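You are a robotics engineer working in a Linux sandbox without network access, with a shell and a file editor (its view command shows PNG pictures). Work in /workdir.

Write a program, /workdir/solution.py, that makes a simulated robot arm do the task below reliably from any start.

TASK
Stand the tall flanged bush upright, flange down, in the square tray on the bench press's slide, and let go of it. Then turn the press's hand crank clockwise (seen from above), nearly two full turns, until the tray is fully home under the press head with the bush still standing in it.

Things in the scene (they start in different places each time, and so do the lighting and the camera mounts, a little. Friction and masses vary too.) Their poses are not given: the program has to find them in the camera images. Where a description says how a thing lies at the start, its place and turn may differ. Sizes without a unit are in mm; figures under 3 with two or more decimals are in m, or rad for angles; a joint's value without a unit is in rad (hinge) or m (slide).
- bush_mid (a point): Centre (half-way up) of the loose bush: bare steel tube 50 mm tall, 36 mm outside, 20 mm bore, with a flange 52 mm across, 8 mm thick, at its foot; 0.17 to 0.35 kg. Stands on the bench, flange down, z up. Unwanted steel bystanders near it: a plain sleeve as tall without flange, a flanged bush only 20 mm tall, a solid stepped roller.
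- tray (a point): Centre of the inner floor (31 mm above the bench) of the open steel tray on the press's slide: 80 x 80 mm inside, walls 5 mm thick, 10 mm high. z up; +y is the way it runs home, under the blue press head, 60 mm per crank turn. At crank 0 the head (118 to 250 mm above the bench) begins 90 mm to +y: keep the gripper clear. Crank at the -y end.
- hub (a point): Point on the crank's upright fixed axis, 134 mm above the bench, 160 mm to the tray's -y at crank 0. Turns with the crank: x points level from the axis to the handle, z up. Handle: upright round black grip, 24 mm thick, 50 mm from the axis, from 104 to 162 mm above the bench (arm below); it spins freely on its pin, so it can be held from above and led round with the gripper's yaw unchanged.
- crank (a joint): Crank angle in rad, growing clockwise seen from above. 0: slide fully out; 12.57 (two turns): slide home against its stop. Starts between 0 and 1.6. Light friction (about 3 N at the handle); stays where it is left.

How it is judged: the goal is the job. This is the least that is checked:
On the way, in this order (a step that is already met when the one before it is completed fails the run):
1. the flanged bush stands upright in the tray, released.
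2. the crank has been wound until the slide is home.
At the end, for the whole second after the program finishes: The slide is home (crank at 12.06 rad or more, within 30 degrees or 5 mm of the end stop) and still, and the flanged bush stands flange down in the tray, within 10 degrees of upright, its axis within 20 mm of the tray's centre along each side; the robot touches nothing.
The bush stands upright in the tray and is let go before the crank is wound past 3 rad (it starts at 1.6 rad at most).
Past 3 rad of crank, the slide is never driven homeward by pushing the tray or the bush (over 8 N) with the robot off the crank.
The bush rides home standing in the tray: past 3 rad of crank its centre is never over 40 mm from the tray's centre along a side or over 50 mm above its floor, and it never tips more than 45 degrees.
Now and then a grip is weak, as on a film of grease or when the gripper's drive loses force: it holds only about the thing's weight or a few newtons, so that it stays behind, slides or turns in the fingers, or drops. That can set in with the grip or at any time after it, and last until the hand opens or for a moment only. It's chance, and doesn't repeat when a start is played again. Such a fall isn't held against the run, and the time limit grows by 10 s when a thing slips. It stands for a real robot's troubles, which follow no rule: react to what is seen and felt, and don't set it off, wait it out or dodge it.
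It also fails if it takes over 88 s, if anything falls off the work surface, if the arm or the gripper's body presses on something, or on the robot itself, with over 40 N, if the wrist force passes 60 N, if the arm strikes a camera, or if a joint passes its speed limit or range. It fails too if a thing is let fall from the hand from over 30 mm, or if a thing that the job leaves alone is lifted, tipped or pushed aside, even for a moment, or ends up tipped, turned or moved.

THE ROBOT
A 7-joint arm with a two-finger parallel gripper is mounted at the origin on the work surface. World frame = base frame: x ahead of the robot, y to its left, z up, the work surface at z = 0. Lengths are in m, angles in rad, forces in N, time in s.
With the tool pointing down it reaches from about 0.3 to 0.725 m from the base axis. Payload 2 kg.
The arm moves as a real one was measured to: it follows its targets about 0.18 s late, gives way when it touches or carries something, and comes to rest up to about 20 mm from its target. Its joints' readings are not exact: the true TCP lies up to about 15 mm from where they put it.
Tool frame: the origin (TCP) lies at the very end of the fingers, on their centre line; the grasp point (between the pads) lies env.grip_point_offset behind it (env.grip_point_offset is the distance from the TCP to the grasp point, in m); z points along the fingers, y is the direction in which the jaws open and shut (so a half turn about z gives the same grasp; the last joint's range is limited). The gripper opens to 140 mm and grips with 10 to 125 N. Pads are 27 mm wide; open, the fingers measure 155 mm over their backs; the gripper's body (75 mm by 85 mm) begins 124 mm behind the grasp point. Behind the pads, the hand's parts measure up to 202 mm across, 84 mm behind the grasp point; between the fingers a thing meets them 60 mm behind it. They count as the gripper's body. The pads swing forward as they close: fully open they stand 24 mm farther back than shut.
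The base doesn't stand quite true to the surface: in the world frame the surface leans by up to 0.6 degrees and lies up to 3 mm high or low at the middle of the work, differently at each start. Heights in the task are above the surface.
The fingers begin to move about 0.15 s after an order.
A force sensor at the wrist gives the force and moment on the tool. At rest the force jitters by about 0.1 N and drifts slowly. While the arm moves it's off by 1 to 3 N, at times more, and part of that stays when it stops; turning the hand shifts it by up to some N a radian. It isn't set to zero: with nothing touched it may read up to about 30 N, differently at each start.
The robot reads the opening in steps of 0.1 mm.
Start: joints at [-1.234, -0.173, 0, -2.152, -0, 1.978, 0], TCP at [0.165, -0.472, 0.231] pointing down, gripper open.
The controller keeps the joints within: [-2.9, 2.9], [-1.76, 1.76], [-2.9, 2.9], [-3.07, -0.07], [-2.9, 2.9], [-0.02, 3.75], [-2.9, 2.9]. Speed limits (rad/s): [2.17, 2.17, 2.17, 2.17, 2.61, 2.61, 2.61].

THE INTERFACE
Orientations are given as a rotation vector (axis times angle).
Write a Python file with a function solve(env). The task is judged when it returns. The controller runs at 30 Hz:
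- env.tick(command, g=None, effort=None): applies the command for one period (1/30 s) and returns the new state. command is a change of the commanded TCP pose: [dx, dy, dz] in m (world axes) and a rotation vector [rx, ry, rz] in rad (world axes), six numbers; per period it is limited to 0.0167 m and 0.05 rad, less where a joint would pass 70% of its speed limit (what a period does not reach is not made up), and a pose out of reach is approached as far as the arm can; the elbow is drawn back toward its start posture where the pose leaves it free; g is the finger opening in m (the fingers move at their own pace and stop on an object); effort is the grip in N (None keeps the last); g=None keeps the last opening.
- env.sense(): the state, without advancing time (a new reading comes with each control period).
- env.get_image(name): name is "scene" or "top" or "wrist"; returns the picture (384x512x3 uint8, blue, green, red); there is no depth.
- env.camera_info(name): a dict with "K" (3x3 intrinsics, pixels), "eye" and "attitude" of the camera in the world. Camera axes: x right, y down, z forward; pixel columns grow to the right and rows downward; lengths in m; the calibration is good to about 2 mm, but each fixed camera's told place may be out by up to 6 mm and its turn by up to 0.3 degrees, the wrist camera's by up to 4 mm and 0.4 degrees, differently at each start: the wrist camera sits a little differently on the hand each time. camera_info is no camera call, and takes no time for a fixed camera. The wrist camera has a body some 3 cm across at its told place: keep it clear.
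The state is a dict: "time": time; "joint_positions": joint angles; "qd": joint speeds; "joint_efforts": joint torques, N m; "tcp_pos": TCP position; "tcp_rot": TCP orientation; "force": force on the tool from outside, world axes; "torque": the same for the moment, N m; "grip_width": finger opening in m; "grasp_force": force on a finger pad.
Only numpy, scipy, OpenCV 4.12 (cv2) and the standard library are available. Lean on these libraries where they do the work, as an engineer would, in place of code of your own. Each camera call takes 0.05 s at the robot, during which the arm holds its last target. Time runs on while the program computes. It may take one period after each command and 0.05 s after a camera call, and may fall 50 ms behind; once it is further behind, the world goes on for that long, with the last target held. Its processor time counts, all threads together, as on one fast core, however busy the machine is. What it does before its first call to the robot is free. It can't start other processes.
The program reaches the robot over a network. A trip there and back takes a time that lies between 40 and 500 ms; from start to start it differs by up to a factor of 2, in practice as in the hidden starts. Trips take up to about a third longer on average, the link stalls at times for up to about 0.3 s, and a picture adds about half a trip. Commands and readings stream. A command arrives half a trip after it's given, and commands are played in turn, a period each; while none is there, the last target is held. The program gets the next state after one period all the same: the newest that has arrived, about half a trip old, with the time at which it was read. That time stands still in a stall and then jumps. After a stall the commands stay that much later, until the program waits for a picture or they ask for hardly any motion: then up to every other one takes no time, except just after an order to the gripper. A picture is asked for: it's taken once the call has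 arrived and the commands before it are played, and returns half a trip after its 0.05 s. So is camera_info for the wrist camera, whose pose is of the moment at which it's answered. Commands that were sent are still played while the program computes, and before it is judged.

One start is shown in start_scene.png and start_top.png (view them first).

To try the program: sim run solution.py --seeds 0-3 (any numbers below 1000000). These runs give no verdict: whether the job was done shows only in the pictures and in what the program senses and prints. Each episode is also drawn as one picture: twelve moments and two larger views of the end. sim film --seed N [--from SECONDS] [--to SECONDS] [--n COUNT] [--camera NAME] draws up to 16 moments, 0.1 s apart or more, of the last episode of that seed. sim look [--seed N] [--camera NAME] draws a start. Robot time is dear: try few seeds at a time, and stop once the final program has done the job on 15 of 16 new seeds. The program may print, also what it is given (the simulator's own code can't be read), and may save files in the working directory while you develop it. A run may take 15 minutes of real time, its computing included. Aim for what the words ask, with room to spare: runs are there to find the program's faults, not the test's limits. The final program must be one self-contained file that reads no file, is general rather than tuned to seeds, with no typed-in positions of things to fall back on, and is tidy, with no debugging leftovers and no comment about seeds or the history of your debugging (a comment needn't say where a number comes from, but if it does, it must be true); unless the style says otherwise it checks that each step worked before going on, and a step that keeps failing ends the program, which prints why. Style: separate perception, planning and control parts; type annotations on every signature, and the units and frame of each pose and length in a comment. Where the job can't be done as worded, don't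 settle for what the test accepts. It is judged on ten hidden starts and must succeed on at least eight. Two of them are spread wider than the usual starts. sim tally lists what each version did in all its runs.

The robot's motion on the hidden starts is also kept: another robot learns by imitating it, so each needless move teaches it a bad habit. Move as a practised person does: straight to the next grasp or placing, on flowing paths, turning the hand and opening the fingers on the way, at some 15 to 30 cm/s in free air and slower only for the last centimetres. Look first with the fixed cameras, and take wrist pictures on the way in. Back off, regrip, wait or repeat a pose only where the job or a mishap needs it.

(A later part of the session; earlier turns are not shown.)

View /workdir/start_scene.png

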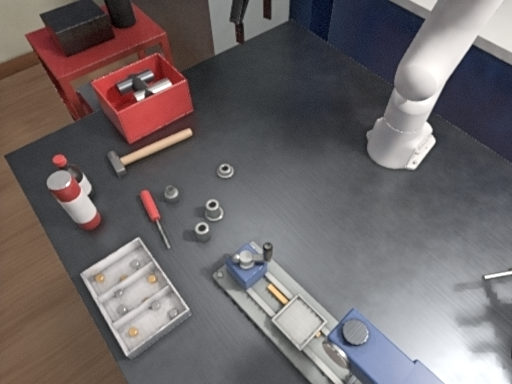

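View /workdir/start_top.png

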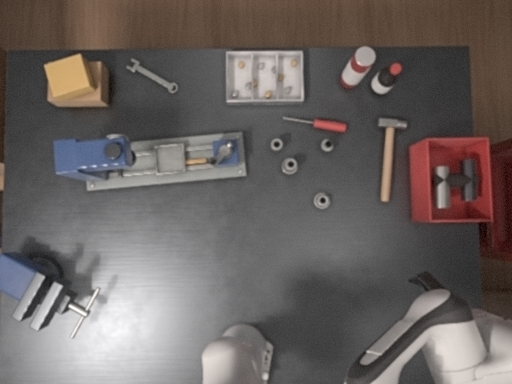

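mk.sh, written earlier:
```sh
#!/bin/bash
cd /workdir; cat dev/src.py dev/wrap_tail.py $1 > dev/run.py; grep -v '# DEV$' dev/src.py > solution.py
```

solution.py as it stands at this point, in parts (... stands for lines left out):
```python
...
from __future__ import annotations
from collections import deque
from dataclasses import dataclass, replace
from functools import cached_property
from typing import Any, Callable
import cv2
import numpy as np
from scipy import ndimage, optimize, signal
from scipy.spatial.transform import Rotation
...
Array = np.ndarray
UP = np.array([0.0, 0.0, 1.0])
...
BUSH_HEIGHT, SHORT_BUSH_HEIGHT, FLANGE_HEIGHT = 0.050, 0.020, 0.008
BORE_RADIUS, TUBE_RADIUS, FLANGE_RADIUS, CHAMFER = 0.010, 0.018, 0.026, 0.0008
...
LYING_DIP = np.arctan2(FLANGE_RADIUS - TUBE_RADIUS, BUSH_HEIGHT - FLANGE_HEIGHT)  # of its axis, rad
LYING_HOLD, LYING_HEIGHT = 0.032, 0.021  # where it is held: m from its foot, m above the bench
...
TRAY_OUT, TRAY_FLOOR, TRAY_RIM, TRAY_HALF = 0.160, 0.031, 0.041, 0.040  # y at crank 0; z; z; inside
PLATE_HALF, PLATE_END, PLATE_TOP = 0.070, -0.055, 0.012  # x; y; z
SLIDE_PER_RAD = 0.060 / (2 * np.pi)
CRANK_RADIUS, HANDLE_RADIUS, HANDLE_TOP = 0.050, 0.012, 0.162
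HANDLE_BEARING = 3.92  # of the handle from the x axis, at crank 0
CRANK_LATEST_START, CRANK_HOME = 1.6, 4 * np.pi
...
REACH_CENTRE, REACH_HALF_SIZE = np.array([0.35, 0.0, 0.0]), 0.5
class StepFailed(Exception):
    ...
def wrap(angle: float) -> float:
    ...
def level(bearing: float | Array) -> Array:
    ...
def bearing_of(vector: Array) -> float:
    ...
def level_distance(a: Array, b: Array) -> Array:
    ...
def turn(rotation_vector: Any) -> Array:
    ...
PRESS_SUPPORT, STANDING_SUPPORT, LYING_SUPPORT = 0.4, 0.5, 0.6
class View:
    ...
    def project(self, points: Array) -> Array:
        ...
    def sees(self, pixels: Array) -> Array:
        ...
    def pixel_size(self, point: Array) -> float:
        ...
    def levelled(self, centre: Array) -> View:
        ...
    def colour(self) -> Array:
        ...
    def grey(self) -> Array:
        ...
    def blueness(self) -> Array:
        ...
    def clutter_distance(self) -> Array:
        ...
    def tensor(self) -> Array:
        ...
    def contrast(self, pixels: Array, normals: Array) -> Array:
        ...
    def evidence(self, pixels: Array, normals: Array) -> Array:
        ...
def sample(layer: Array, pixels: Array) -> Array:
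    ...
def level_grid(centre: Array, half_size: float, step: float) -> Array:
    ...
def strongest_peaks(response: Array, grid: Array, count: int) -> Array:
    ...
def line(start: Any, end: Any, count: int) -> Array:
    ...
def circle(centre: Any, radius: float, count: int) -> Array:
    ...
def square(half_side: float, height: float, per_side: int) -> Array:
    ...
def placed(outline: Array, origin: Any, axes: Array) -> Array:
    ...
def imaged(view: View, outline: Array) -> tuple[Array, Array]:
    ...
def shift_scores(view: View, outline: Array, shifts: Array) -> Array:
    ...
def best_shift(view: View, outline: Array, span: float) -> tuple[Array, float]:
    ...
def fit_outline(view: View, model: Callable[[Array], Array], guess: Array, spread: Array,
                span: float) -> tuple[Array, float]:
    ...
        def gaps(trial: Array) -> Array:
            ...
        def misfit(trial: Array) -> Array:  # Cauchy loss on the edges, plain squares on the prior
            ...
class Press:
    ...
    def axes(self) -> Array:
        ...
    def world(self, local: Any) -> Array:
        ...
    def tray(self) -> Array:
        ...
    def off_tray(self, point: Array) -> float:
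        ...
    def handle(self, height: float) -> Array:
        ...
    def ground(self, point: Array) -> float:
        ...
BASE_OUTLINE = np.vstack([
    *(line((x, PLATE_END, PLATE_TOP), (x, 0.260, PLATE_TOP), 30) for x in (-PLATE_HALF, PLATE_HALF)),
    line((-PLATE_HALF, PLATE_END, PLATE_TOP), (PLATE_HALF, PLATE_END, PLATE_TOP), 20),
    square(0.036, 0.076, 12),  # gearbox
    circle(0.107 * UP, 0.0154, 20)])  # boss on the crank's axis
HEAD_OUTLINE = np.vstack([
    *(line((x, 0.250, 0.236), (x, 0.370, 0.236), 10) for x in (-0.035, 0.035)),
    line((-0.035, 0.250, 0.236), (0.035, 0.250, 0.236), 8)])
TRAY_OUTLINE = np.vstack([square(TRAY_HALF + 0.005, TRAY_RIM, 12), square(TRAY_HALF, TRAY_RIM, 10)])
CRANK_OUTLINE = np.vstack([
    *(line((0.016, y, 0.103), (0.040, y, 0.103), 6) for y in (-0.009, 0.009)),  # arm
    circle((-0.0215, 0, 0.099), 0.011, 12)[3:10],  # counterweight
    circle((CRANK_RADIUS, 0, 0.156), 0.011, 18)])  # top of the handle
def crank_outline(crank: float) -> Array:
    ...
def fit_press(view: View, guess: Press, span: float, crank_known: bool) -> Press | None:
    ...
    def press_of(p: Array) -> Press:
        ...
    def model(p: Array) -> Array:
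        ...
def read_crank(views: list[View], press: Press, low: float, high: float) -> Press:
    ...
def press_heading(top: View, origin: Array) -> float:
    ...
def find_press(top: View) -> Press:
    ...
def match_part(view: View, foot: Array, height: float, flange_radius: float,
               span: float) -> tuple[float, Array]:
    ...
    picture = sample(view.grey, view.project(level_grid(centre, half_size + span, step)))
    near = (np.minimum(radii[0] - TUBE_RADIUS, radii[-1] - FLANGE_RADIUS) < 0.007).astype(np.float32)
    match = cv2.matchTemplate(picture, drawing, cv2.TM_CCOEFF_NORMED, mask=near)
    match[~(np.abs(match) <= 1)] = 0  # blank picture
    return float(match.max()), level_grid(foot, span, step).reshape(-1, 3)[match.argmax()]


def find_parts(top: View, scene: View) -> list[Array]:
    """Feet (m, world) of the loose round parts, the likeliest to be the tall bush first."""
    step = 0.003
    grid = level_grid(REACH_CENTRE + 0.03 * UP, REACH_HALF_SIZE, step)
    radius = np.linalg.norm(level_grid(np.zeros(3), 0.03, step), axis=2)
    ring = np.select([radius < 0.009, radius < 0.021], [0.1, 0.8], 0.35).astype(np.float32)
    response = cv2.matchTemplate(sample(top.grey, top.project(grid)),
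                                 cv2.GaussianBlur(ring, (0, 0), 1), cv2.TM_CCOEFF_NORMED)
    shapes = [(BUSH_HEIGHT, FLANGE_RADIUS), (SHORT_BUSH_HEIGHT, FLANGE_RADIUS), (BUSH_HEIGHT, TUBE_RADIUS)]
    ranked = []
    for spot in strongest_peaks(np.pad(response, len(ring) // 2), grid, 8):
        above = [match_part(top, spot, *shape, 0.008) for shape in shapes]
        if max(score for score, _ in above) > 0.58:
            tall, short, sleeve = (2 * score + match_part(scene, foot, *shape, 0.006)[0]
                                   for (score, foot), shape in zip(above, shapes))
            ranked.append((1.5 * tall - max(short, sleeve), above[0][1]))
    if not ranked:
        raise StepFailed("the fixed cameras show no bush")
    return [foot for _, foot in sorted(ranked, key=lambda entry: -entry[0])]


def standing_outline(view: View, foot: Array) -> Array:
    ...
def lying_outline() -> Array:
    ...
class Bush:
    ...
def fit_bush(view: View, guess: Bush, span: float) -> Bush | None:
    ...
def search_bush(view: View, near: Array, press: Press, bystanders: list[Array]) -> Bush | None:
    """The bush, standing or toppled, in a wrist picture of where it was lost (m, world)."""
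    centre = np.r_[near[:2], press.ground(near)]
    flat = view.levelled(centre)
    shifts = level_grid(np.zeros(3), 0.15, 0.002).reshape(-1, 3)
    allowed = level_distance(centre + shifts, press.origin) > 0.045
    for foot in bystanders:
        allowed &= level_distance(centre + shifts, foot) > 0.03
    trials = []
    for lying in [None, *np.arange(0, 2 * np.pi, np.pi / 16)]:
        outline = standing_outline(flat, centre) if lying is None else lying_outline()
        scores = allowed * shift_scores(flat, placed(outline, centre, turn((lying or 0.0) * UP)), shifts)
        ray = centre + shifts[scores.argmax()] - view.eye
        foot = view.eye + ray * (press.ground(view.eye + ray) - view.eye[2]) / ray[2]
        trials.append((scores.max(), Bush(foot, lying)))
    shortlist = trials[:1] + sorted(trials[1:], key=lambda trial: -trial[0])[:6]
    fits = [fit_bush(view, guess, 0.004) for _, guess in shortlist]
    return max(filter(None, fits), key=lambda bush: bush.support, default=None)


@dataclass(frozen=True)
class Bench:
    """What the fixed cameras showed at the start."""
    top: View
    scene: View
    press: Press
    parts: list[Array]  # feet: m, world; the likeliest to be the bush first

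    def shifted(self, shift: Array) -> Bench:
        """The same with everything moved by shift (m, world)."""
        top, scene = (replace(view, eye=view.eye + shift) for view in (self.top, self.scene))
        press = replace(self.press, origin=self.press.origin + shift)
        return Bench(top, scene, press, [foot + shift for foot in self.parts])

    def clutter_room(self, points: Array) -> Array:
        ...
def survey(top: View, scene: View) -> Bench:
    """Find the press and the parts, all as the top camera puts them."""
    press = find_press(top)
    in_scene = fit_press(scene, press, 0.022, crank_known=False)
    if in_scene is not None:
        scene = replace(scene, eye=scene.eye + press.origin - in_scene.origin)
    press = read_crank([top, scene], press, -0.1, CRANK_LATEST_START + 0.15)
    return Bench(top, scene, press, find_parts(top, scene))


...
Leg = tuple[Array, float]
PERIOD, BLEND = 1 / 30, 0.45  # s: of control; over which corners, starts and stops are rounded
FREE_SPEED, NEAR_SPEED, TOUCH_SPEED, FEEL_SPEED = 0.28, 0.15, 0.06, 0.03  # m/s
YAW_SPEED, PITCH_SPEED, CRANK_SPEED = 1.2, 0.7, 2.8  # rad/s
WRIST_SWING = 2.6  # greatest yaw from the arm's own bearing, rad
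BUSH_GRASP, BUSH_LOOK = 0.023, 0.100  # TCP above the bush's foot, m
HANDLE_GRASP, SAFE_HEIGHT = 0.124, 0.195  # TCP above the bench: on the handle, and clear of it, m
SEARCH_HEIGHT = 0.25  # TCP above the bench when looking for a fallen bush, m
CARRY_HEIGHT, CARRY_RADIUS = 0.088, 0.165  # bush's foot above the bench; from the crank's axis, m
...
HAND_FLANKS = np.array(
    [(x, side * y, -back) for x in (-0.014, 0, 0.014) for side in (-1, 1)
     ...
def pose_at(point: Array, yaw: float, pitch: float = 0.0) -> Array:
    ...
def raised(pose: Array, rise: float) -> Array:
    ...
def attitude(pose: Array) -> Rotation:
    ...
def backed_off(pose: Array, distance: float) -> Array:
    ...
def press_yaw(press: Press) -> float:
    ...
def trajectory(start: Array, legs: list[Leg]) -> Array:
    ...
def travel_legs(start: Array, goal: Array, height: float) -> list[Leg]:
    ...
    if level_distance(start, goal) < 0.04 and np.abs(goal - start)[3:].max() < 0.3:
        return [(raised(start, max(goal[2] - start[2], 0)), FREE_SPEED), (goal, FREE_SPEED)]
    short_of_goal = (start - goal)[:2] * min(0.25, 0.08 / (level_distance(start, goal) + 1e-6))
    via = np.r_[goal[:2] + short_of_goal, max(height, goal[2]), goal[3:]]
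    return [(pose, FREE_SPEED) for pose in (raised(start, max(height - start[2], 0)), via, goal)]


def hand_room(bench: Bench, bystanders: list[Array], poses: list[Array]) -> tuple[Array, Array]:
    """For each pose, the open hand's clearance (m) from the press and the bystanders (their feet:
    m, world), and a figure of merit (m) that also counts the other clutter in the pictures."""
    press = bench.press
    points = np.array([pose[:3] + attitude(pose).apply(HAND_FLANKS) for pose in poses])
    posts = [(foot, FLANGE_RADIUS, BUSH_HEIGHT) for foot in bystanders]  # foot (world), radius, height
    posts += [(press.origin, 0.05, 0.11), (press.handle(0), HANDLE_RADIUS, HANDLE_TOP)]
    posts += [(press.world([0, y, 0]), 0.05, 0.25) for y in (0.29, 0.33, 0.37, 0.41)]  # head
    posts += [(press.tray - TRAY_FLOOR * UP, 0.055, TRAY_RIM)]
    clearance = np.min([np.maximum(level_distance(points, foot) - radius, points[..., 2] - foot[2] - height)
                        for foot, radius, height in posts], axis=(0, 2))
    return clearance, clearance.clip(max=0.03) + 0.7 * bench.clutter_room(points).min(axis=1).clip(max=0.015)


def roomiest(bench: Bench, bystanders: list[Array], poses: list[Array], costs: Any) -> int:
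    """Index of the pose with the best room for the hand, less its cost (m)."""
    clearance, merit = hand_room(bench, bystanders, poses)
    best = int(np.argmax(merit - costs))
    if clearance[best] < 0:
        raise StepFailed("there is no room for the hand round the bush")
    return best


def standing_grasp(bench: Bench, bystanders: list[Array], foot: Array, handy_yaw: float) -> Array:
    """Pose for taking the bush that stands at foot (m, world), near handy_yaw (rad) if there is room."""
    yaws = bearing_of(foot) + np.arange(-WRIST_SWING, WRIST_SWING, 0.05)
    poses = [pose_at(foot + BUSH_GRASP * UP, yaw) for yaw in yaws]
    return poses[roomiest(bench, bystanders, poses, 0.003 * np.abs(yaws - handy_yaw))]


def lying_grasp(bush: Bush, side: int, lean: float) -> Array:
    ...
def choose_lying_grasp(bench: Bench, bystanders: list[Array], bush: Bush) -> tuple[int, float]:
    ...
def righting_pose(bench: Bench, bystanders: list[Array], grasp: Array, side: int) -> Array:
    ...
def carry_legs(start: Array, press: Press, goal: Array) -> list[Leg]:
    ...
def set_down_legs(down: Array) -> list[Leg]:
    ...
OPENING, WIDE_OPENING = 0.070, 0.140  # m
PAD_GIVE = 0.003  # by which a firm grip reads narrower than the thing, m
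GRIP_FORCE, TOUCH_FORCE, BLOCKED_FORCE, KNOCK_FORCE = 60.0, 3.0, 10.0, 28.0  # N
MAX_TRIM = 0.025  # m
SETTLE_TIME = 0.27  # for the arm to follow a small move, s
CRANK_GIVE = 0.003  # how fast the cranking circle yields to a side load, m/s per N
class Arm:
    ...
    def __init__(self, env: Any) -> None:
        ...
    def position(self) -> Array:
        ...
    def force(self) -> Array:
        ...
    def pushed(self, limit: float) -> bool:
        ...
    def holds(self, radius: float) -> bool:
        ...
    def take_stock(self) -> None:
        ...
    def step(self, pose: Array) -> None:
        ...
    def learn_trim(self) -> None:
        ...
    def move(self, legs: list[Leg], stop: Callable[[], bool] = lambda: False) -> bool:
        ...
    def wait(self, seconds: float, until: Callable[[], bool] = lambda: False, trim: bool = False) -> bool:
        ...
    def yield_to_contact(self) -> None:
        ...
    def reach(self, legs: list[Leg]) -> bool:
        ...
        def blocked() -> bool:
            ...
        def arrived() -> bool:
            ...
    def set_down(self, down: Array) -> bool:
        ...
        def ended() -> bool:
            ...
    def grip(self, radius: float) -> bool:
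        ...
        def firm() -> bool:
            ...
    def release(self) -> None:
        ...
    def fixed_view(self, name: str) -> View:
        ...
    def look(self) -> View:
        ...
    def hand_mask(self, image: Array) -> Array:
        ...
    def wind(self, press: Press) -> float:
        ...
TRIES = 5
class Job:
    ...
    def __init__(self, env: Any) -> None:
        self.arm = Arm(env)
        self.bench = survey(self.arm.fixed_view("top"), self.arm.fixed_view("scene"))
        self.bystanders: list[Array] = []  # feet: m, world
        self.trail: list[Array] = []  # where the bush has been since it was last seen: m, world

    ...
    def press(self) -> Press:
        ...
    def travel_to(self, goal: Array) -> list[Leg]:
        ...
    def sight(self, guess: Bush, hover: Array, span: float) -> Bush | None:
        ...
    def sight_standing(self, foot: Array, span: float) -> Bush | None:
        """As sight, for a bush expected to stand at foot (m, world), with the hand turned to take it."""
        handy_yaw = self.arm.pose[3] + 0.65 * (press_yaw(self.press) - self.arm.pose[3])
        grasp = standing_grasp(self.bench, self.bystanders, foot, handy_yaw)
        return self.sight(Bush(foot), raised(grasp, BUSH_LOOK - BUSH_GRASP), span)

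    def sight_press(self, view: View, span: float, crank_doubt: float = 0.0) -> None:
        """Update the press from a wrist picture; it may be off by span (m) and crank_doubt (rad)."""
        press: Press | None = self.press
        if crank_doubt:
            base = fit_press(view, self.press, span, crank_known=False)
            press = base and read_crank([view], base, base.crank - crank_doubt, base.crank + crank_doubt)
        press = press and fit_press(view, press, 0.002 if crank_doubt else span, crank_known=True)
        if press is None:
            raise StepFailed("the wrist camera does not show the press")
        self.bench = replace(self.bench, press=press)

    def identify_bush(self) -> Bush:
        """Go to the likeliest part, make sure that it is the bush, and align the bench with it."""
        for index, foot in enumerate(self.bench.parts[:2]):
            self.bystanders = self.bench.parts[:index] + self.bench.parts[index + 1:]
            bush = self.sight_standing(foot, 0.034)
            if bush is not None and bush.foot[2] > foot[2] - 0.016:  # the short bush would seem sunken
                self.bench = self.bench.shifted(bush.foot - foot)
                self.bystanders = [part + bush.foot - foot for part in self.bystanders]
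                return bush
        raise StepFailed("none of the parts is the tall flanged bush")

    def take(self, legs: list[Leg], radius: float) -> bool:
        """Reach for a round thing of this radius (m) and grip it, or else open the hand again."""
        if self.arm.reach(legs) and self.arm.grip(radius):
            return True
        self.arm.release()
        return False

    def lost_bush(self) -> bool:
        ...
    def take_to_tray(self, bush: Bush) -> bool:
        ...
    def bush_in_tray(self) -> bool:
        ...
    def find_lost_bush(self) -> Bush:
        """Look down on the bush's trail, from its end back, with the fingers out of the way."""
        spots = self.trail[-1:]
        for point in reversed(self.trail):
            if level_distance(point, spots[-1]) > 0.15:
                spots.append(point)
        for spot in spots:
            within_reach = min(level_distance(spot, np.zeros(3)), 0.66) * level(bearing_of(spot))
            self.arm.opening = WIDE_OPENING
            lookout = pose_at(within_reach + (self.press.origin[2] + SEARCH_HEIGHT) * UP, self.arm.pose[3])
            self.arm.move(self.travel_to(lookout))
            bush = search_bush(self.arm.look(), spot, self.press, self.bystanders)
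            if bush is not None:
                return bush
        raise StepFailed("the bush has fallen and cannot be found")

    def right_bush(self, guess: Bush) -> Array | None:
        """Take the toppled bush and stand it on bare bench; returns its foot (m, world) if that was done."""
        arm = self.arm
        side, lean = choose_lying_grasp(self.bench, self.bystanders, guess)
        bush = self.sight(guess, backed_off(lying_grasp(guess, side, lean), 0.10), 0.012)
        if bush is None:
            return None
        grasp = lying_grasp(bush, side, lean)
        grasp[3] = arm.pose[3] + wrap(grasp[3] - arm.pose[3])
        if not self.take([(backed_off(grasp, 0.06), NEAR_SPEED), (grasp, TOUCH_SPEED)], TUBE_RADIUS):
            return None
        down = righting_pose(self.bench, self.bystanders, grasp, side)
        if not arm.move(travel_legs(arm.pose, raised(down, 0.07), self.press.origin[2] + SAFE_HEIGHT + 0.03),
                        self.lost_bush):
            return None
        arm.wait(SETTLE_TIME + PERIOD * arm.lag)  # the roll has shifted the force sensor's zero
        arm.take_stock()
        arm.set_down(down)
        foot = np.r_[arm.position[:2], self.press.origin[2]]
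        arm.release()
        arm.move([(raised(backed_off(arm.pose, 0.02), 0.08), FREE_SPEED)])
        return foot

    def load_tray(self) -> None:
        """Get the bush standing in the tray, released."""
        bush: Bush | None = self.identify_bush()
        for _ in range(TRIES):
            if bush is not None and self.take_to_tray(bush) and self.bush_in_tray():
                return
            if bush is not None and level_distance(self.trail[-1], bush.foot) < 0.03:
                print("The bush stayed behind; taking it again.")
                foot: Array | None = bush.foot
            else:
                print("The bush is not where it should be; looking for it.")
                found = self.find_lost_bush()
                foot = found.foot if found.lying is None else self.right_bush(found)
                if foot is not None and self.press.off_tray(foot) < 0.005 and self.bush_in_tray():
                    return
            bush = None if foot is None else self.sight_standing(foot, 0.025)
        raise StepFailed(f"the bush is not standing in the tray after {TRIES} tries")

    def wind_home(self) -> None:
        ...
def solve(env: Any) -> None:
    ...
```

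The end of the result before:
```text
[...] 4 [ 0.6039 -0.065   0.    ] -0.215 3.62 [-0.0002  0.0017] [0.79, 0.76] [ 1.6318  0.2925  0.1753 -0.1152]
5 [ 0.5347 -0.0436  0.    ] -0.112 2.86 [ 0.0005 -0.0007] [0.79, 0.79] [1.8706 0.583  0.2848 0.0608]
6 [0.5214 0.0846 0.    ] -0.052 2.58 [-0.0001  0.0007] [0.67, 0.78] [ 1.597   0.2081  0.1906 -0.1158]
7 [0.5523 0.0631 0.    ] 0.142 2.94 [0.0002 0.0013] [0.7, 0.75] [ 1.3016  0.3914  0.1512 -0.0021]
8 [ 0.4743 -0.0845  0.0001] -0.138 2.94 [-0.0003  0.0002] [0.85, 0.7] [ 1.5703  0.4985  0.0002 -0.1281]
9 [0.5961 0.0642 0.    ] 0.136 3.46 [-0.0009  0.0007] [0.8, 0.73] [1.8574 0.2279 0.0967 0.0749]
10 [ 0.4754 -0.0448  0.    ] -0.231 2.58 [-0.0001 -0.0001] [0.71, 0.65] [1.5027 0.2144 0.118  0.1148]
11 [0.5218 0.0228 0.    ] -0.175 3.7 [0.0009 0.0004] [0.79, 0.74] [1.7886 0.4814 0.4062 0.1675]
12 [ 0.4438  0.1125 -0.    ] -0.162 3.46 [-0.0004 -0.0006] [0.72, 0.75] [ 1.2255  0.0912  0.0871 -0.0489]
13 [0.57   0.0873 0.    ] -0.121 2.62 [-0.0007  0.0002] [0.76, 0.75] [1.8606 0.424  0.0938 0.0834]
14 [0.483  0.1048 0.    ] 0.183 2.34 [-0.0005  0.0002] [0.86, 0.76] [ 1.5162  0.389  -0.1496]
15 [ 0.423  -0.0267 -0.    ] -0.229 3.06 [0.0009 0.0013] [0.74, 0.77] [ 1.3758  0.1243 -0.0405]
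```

```bash
cd /workdir; python3 - <<'E'
import re
s=open('dev/src.py').read()
def rep(a,b,n=1):
    global s
    assert s.count(a)==n,(s.count(a),a); s=s.replace(a,b)
rep('''-> list[Array]:
    """Feet (m, world) of the loose round parts, the likeliest to be the tall bush first."""''','''-> tuple[Array, list[Array]]:
    """Feet (m, world) of the tall flanged bush and of the other loose round parts.

    The top view tells a flange from none, and the slanting scene view tall from short.
    """''')
rep('''    if not ranked:
        raise StepFailed("the fixed cameras show no bush")
    log("ranks", np.sort([r[0] for r in ranked])[::-1])  # DEV
    return [foot for _, foot in sorted(ranked, key=lambda entry: -entry[0])]
''','''    ranked.sort(key=lambda entry: -entry[0])
    log("ranks", np.array([r[0] for r in ranked]))  # DEV
    if not ranked or ranked[0][0] < 0.65:
        raise StepFailed("the fixed cameras show no tall flanged bush")
    return ranked[0][1], [foot for _, foot in ranked[1:]]
''')
rep("    parts: list[Array]  # feet: m, world; the likeliest to be the bush first\n","    bush: Array  # its foot: m, world\n    bystanders: list[Array]  # their feet: m, world\n")
rep("press, [foot + shift for foot in self.parts])","press, self.bush + shift, [foot + shift for foot in self.bystanders])")
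rep("press, find_parts(top, scene))","press, *find_parts(top, scene))")
rep('"""What the fixed cameras showed at the start."""','"""What the fixed cameras showed at the start; the press is kept up to date."""')
s=s.replace("bench: Bench, bystanders: list[Array], ","bench: Bench, ").replace("(bench, bystanders, ","(bench, ").replace("self.bench, self.bystanders, ","self.bench, ")
rep("BUSH_HEIGHT) for foot in bystanders]","BUSH_HEIGHT) for foot in bench.bystanders]")
rep('''the open hand's clearance (m) from the press and the bystanders (their feet:
    m, world), and a figure''','''the open hand's clearance (m) from the press and the bystanders,
    and a figure''')
rep("self.press, self.bystanders)","self.press, self.bench.bystanders)")
rep("        self.bystanders: list[Array] = []  # feet: m, world\n","")
a=s.index("    def identify_bush"); b=s.index("    def take(self")
s=s[:a]+'''    def approach_bush(self) -> Bush:
        """Go to the bush, measure it from close by, and align the bench with that."""
        bush = self.sight_standing(self.bench.bush, 0.034)
        bush = bush or self.sight_standing(self.find_lost_bush().foot, 0.025)
        if bush is None:
            raise StepFailed("the wrist camera does not show the bush")
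        self.bench = self.bench.shifted(bush.foot - self.bench.bush)
        return bush

'''+s[b:]
rep("self.identify_bush()","self.approach_bush()")
open('dev/src.py','w').write(s)
E
f(){ (cat dev/fault.py; echo "$1") > /tmp/f.py; dev/mk.sh /tmp/f.py; cp dev/run.py dev/run_$2.py; sim run dev/run_$2.py --seeds $2 > /tmp/out_$2.txt; }
f "DROPS=[0.095]; CRANKDROP=[]" 14; f "DROPS=[0.135]; CRANKDROP=[]" 15;  f "DROPS=['tilt']; CRANKDROP=[]; TILT=[.36,-.12,1.2,-1.15]" 1; cat /tmp/out_1[45].txt /tmp/out_1.txt | grep -v " press P" | cut -c1-190
```

```text
seed 14: ran (17.42 s, 2.78 s of it while the program computed)
  peaks (forces smoothed over 0.04 s; joint_speed as a share of its limit): {'wrist_N': 7.91, 'joint_speed': 0.37}
  printed:
    0.63 ranks [ 1.5182  0.3554 -0.1516]
    0.63 room [ 0.495  -0.063   0.023   0.7234  0.    ] 0.0508 0.0405
    3.92 look [-0.0046  0.0032 -0.0036] [-0.0046  0.0032 -0.0036] 0.084 1
    3.92 bush [ 0.5058 -0.0726  0.0039  0.    ] [ 0.0108 -0.0096  0.0039] 0.766
    5.12 reach True [-0.0018 -0.0006 -0.0049] [-0.007   0.0022 -0.0034] [ 0.6415 -0.6441 -0.6359]
    5.63 grip 0.0338 59.2863 [ 3.4536 -0.973  -1.3289] [ 0.0022  0.002  -0.0022]
    8.05 INJECT 0.095 [0.554  0.2458 0.117  1.7061 0.    ]
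    The bush is not where it should be; looking for it.
    10.25 look [ 0.0011  0.0022 -0.0038] [ 0.0011  0.0023 -0.0066] 0.0436 1
    10.25 shortlist [(0.42, None), (0.5, np.float64(4.908738521234052)), (0.49, np.float64(0.39269908169872414)), (0.48, np.float64(3.141592653589793)), (0.47, np.float64(1.7671458676442586)
    10.25 bush [ 0.4737  0.2139  0.0075 -0.    ] [-0.0018 -0.0007 -0.0084] 0.2551
    10.25 bush [0.4791 0.2078 0.0165 4.8749] [-0.0003  0.001   0.0006] 0.4684
    10.25 bush [0.4794 0.2185 0.015  0.377 ] [ 0.0001 -0.0019 -0.0009] 0.3291
    10.25 bush [0.4792 0.2133 0.0157 3.1243] [-0.0002  0.0006 -0.0002] 0.4051
    10.25 bush [0.479  0.2086 0.0167 1.7868] [-0.0004  0.0018  0.0008] 0.4051
    10.25 bush [0.4769 0.2159 0.0158 0.6092] [-0.0005 -0.0026 -0.0001] 0.3418
    10.25 bush [0.4598 0.2306 0.0341 2.5303] [ 0.0015  0.0019 -0.0007] 0.2658
    12.88 look [ 0.0022 -0.0032  0.0011] [ 0.0022 -0.003  -0.0043] 0.0181 1
    12.88 shortlist [(0.35, None), (0.4, np.float64(1.5707963267948966)), (0.39, np.float64(1.7671458676442586)), (0.38, np.float64(1.1780972450961724)), (0.38, np.float64(3.3379421944391554
    12.88 bush [ 0.6449  0.2952  0.0041 -0.    ] [-0.0032  0.0023  0.0002] 0.3535
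    12.88 bush [0.5278 0.2385 0.0158 1.5873] [-0.0016  0.0058 -0.0001] 0.2286
    12.88 bush [0.5578 0.0773 0.0149 1.7206] [-0.0008  0.0006 -0.001 ] 0.3671
    12.88 bush [0.7966 0.2182 0.0042 1.0719] [0.0005 0.0052 0.0003] 0.1833
    12.88 bush [0.7986 0.2078 0.0042 3.1838] [ 0.0065 -0.0011  0.0003] 0.15
    12.88 bush [0.536  0.2059 0.0153 1.9733] [ 0.0007  0.0006 -0.0006] 0.2911
    12.88 bush [0.7921 0.2129 0.0039 3.1416] [0. 0. 0.] 0.0
    15.21 look [ 0.0012 -0.0046  0.0021] [ 0.0014 -0.0048 -0.0019] 0.0119 0
    15.21 shortlist [(0.31, None), (0.38, np.float64(1.3744467859455345)), (0.38, np.float64(3.9269908169872414)), (0.37, np.float64(0.0)), (0.37, np.float64(1.7671458676442586)), (0.37, np.
    15.21 bush [0.4621 0.0321 0.0165 0.    ] [-0.0021  0.0013  0.0006] 0.15
    15.21 bush [ 0.7611 -0.1477  0.0035  1.452 ] [ 0.0011  0.0047 -0.0004] 0.4167
    15.21 bush [0.4665 0.1298 0.015  3.9773] [ 0.0003 -0.0005 -0.0009] 0.338
    15.21 bush [ 0.467   0.1267  0.0155 -0.0747] [ 0.0008  0.0004 -0.0004] 0.2833
    15.21 bush [0.4676 0.1169 0.0146 1.8615] [ 0.0014 -0.0074 -0.0013] 0.3939
    15.21 bush [0.4645 0.129  0.016  0.1838] [0.0003 0.0027 0.0001] 0.2833
    15.21 bush [0.4691 0.1284 0.0155 3.3978] [-0.001   0.0001 -0.0004] 0.3889
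    Stopped: the bush has fallen and cannot be found.
    rec 14
seed 14 drawn, picture: /workdir/pics/film_32_14.png
1 run
seed 15: ran (45.89 s, 1.22 s of it while the program computed)
  peaks (forces smoothed over 0.04 s; joint_speed as a share of its limit): {'wrist_N': 16.26, 'joint_speed': 0.69}
  printed:
    0.72 ranks [ 1.3637  0.1267 -0.0308]
    0.72 room [ 0.531  -0.133   0.023   0.1046  0.    ] 0.0382 0.0405
    3.89 look [-0.0036  0.0031 -0.0035] [-0.0036  0.0031 -0.0035] 0.0708 1
    3.89 bush [ 0.5412 -0.1498  0.0007 -0.    ] [ 0.0102 -0.0168  0.0007] 0.8333
    5.10 reach True [-0.0025 -0.0007 -0.0049] [-0.007   0.0036 -0.0033] [-0.5789 -0.9689 -0.1444]
    5.64 grip 0.0322 55.2136 [-6.8003  2.0722 10.7923] [ 0.0029  0.0007 -0.0022]
    7.22 INJECT 0.135 [0.5759 0.0348 0.114  0.9805 0.    ]
    The bush is not where it should be; looking for it.
    9.96 look [ 0.0026  0.0028 -0.0039] [ 0.0026  0.0029 -0.0062] 0.0277 7
    9.96 shortlist [(0.44, None), (0.52, np.float64(6.086835766330224)), (0.52, np.float64(4.516039439535327)), (0.52, np.float64(0.0)), (0.49, np.float64(2.748893571891069)), (0.49, np.floa
    9.96 bush [ 0.4588  0.0715  0.0053 -0.    ] [-0.0026 -0.0031 -0.0073] 0.2347
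    9.96 bush [0.4807 0.0638 0.012  6.0893] [-0.0001 -0.0011 -0.0007] 0.5063
    9.96 bush [0.4646 0.0587 0.0136 4.5667] [ 0.0013 -0.0042  0.001 ] 0.3544
    9.96 bush [ 0.467   0.0692  0.0125 -0.0189] [-0.0002 -0.0015 -0.0001] 0.3165
    9.96 bush [0.467  0.069  0.0124 2.7034] [ 0.0018  0.0003 -0.0002] 0.3544
    9.96 bush [0.4557 0.0894 0.0318 2.1567] [ 0.0014 -0.0002  0.0001] 0.3797
    9.96 bush [0.6262 0.1271 0.0025 0.4084] [-0.0004  0.0002  0.0019] 0.6329
    9.96 room [0.6246 0.1264 0.0167 0.4084 0.25  ] 0.0564 0.0405
    13.18 look [-0.0045 -0.0073  0.0025] [-0.0023 -0.0045 -0.0032] 0.0317 3
    13.18 bush [0.6272 0.1229 0.0054 0.4101] [ 0.001  -0.0042  0.0029] 0.6582
    14.97 reach True [ 0.001   0.0001 -0.0068] [ 0.0026 -0.0028 -0.003 ] [ 0.6966 -0.6721 -0.7407]
    15.50 grip 0.0329 60.7157 [-0.944  -0.2759  2.9812] [ 0.0001 -0.0009 -0.0006]
    15.50 room [ 0.3344  0.2211  0.0298 -0.8416 -1.15  ] 0.0783 0.0405
    22.07 down [ 0.004  -0.0016  0.0106] -0.0341 [-1.7898  0.1645  9.1285]
    23.25 room [0.3383 0.2195 0.0236 0.5756 0.    ] 0.0576 0.0405
    26.97 look [-0.0004 -0.0021  0.0044] [ 0.007  -0.0076  0.0099] 0.165 1
    26.97 bush [0.3396 0.2222 0.0003 0.    ] [ 0.0013  0.0027 -0.0004] 0.8229
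    28.16 reach True [-0.0007 -0.0014 -0.0074] [ 0.006  -0.005   0.0101] [-0.5978 -0.3559 -0.9569]
    28.74 grip 0.0336 59.4135 [-1.7987 -1.6571 -1.9896] [-0.0001  0.0014 -0.    ]
    31.07 look [ 0.0052 -0.005  -0.0119] [ 0.0055 -0.0052 -0.0017] 0.1351 2
    32.60 down [ 0.0007 -0.0007 -0.0014] -0.0226 [-1.0573 -0.5817  5.4762]
    34.91 look [0.0116 0.0017 0.0086] [0.0123 0.001  0.007 ] 0.0538 5
    34.91 bush [0.4804 0.1327 0.0311 0.    ] [ 0.0058  0.0026 -0.0057] 0.798
    36.47 reach True [-0.0007 -0.0001 -0.0005] [ 0.0043 -0.0007  0.007 ] [-0.492  -0.2594 -1.047 ]
    37.25 grip 0.0202 58.9826 [-4.1689  0.4665 -8.9317] [-0.0033 -0.007  -0.0017]
    42.35 wound 12.5685 12.5992 0.0268 4.0629 9.7491 0.0201
    44.42 look [ 0.0095 -0.0035 -0.001 ] [ 0.0121 -0.0058  0.0058] 0.0027 7
    Done: the bush was seen standing in the tray, and the crank is at 12.54 rad.
    rec 15
seed 15 drawn, picture: /workdir/pics/film_33_15.png
1 run
seed 1: ran (47.33 s, 1.24 s of it while the program computed)
  peaks (forces smoothed over 0.04 s; joint_speed as a share of its limit): {'wrist_N': 10.64, 'joint_speed': 0.45}
  printed:
    0.53 ranks [ 1.7438  0.3164  0.2941  0.0008 -0.1735]
    0.53 room [ 0.437  -0.199   0.023   0.7227  0.    ] 0.047 0.0405
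    3.71 look [-0.0044  0.0031 -0.0048] [-0.0044  0.0031 -0.0047] 0.0588 0
    3.71 bush [ 0.4511 -0.2202  0.0048  0.    ] [ 0.0141 -0.0212  0.0048] 0.8148
    4.88 reach True [ 0.0005 -0.0022 -0.0058] [-0.0055  0.0037 -0.0047] [ 0.147  -0.5325 -0.4589]
    5.34 grip 0.0327 59.5772 [ 1.5565 -1.6289 -0.4434] [ 0.002   0.001  -0.0032]
    8.02 INJECT tilt [ 0.36   -0.12    0.0684  1.2    -0.956 ]
    The bush is not where it should be; looking for it.
    11.64 look [-0.0061  0.0013  0.003 ] [-0.0043  0.004   0.0004] 0.1041 1
    11.64 shortlist [(0.4, None), (0.46, np.float64(4.516039439535327)), (0.4, np.float64(6.086835766330224)), (0.4, np.float64(4.319689898685965)), (0.38, np.float64(0.0)), (0.38, np.float6
    11.64 bush [ 0.3667 -0.1564  0.0017  0.    ] [ 0.0009 -0.     -0.003 ] 0.2843
    11.64 bush [ 0.3686 -0.1615  0.0055  4.4788] [-0.0012  0.0009  0.0007] 0.8481
    11.64 bush [ 0.3853 -0.1603  0.0042  6.0737] [-0.0005  0.     -0.0006] 0.3544
    11.64 bush [ 0.3731 -0.1664  0.0032  4.2636] [-0.0007 -0.0001 -0.0016] 0.3038
    11.64 bush [ 0.3934 -0.1617  0.0042 -0.1829] [-0.0004 -0.0054 -0.0006] 0.2911
    11.64 bush [ 0.3686 -0.1615  0.006   4.5029] [-0.0031  0.0009  0.0013] 0.7215
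    11.64 bush [ 0.3601 -0.1576  0.0042  4.1238] [ 0.0023  0.0008 -0.0006] 0.3038
    11.64 room [ 0.3694 -0.1582  0.0204  1.3372 -0.5   ] 0.0721 0.0405
    14.66 look [-0.0014 -0.0001 -0.0051] [-0.0064  0.003  -0.0046] 0.0561 0
    14.66 bush [ 0.3645 -0.1633  0.0027  4.484 ] [-0.0041 -0.0018 -0.0028] 0.7468
    16.60 reach True [ 0.0025  0.0005 -0.0063] [-0.0025  0.0034 -0.0038] [-0.3506  0.0425 -0.5536]
    17.09 grip 0.0309 60.6602 [-1.6838  1.5263  6.7385] [ 0.0016  0.0009 -0.0066]
    17.09 room [ 0.3666 -0.1622  0.0346  1.3     1.25  ] 0.0705 0.0405
    23.69 down [-0.002  -0.0018  0.0001] -0.0277 [-0.114   1.0232  4.6307]
    24.82 room [ 0.3647 -0.164   0.0278  1.6274  0.    ] 0.119 0.0405
    28.31 look [-0.0037  0.0017 -0.0033] [-0.0054 -0.0006 -0.0017] 0.1584 3
    28.31 bush [ 0.3665 -0.1652  0.0023  0.    ] [ 0.0018 -0.0012 -0.0025] 0.7396
    29.42 reach True [ 0.0011 -0.0003 -0.0073] [-0.0031  0.0005 -0.0014] [ 0.0875  0.7936 -1.0174]
    29.88 grip 0.0342 51.9664 [-9.1184  2.4337 26.2402] [-0.0008 -0.0017 -0.0008]
    33.23 look [-0.0009  0.001  -0.0093] [-0.0009  0.001  -0.0102] 0.0696 1
    34.87 down [ 0.0003 -0.0021 -0.0029] -0.0258 [-0.7765 -0.3343  5.6917]
    36.83 look [ 0.0098 -0.0024  0.0081] [ 0.0094 -0.003  -0.0017] 0.0046 0
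    36.83 bush [0.5958 0.2624 0.0315 0.    ] [ 0.0041 -0.0008 -0.0035] 0.7576
    38.24 reach True [-0.0022 -0.0048 -0.0036] [ 0.0007 -0.0047 -0.0018] [ 1.0756  0.1992 -1.2094]
    38.74 grip 0.0203 61.3047 [-5.8874 -2.9323 13.2812] [ 0.0004 -0.0044 -0.    ]
    44.04 wound 12.5684 12.5778 0.0268 4.0366 7.2722 0.0203
    45.90 look [ 0.0046 -0.0002  0.001 ] [ 0.0051 -0.0009 -0.0013] 0.0117 6
    Done: the bush was seen standing in the tray, and the crank is at 12.58 rad.
    rec 16
seed 1 drawn, picture: /workdir/pics/film_34_1.png
1 run
```

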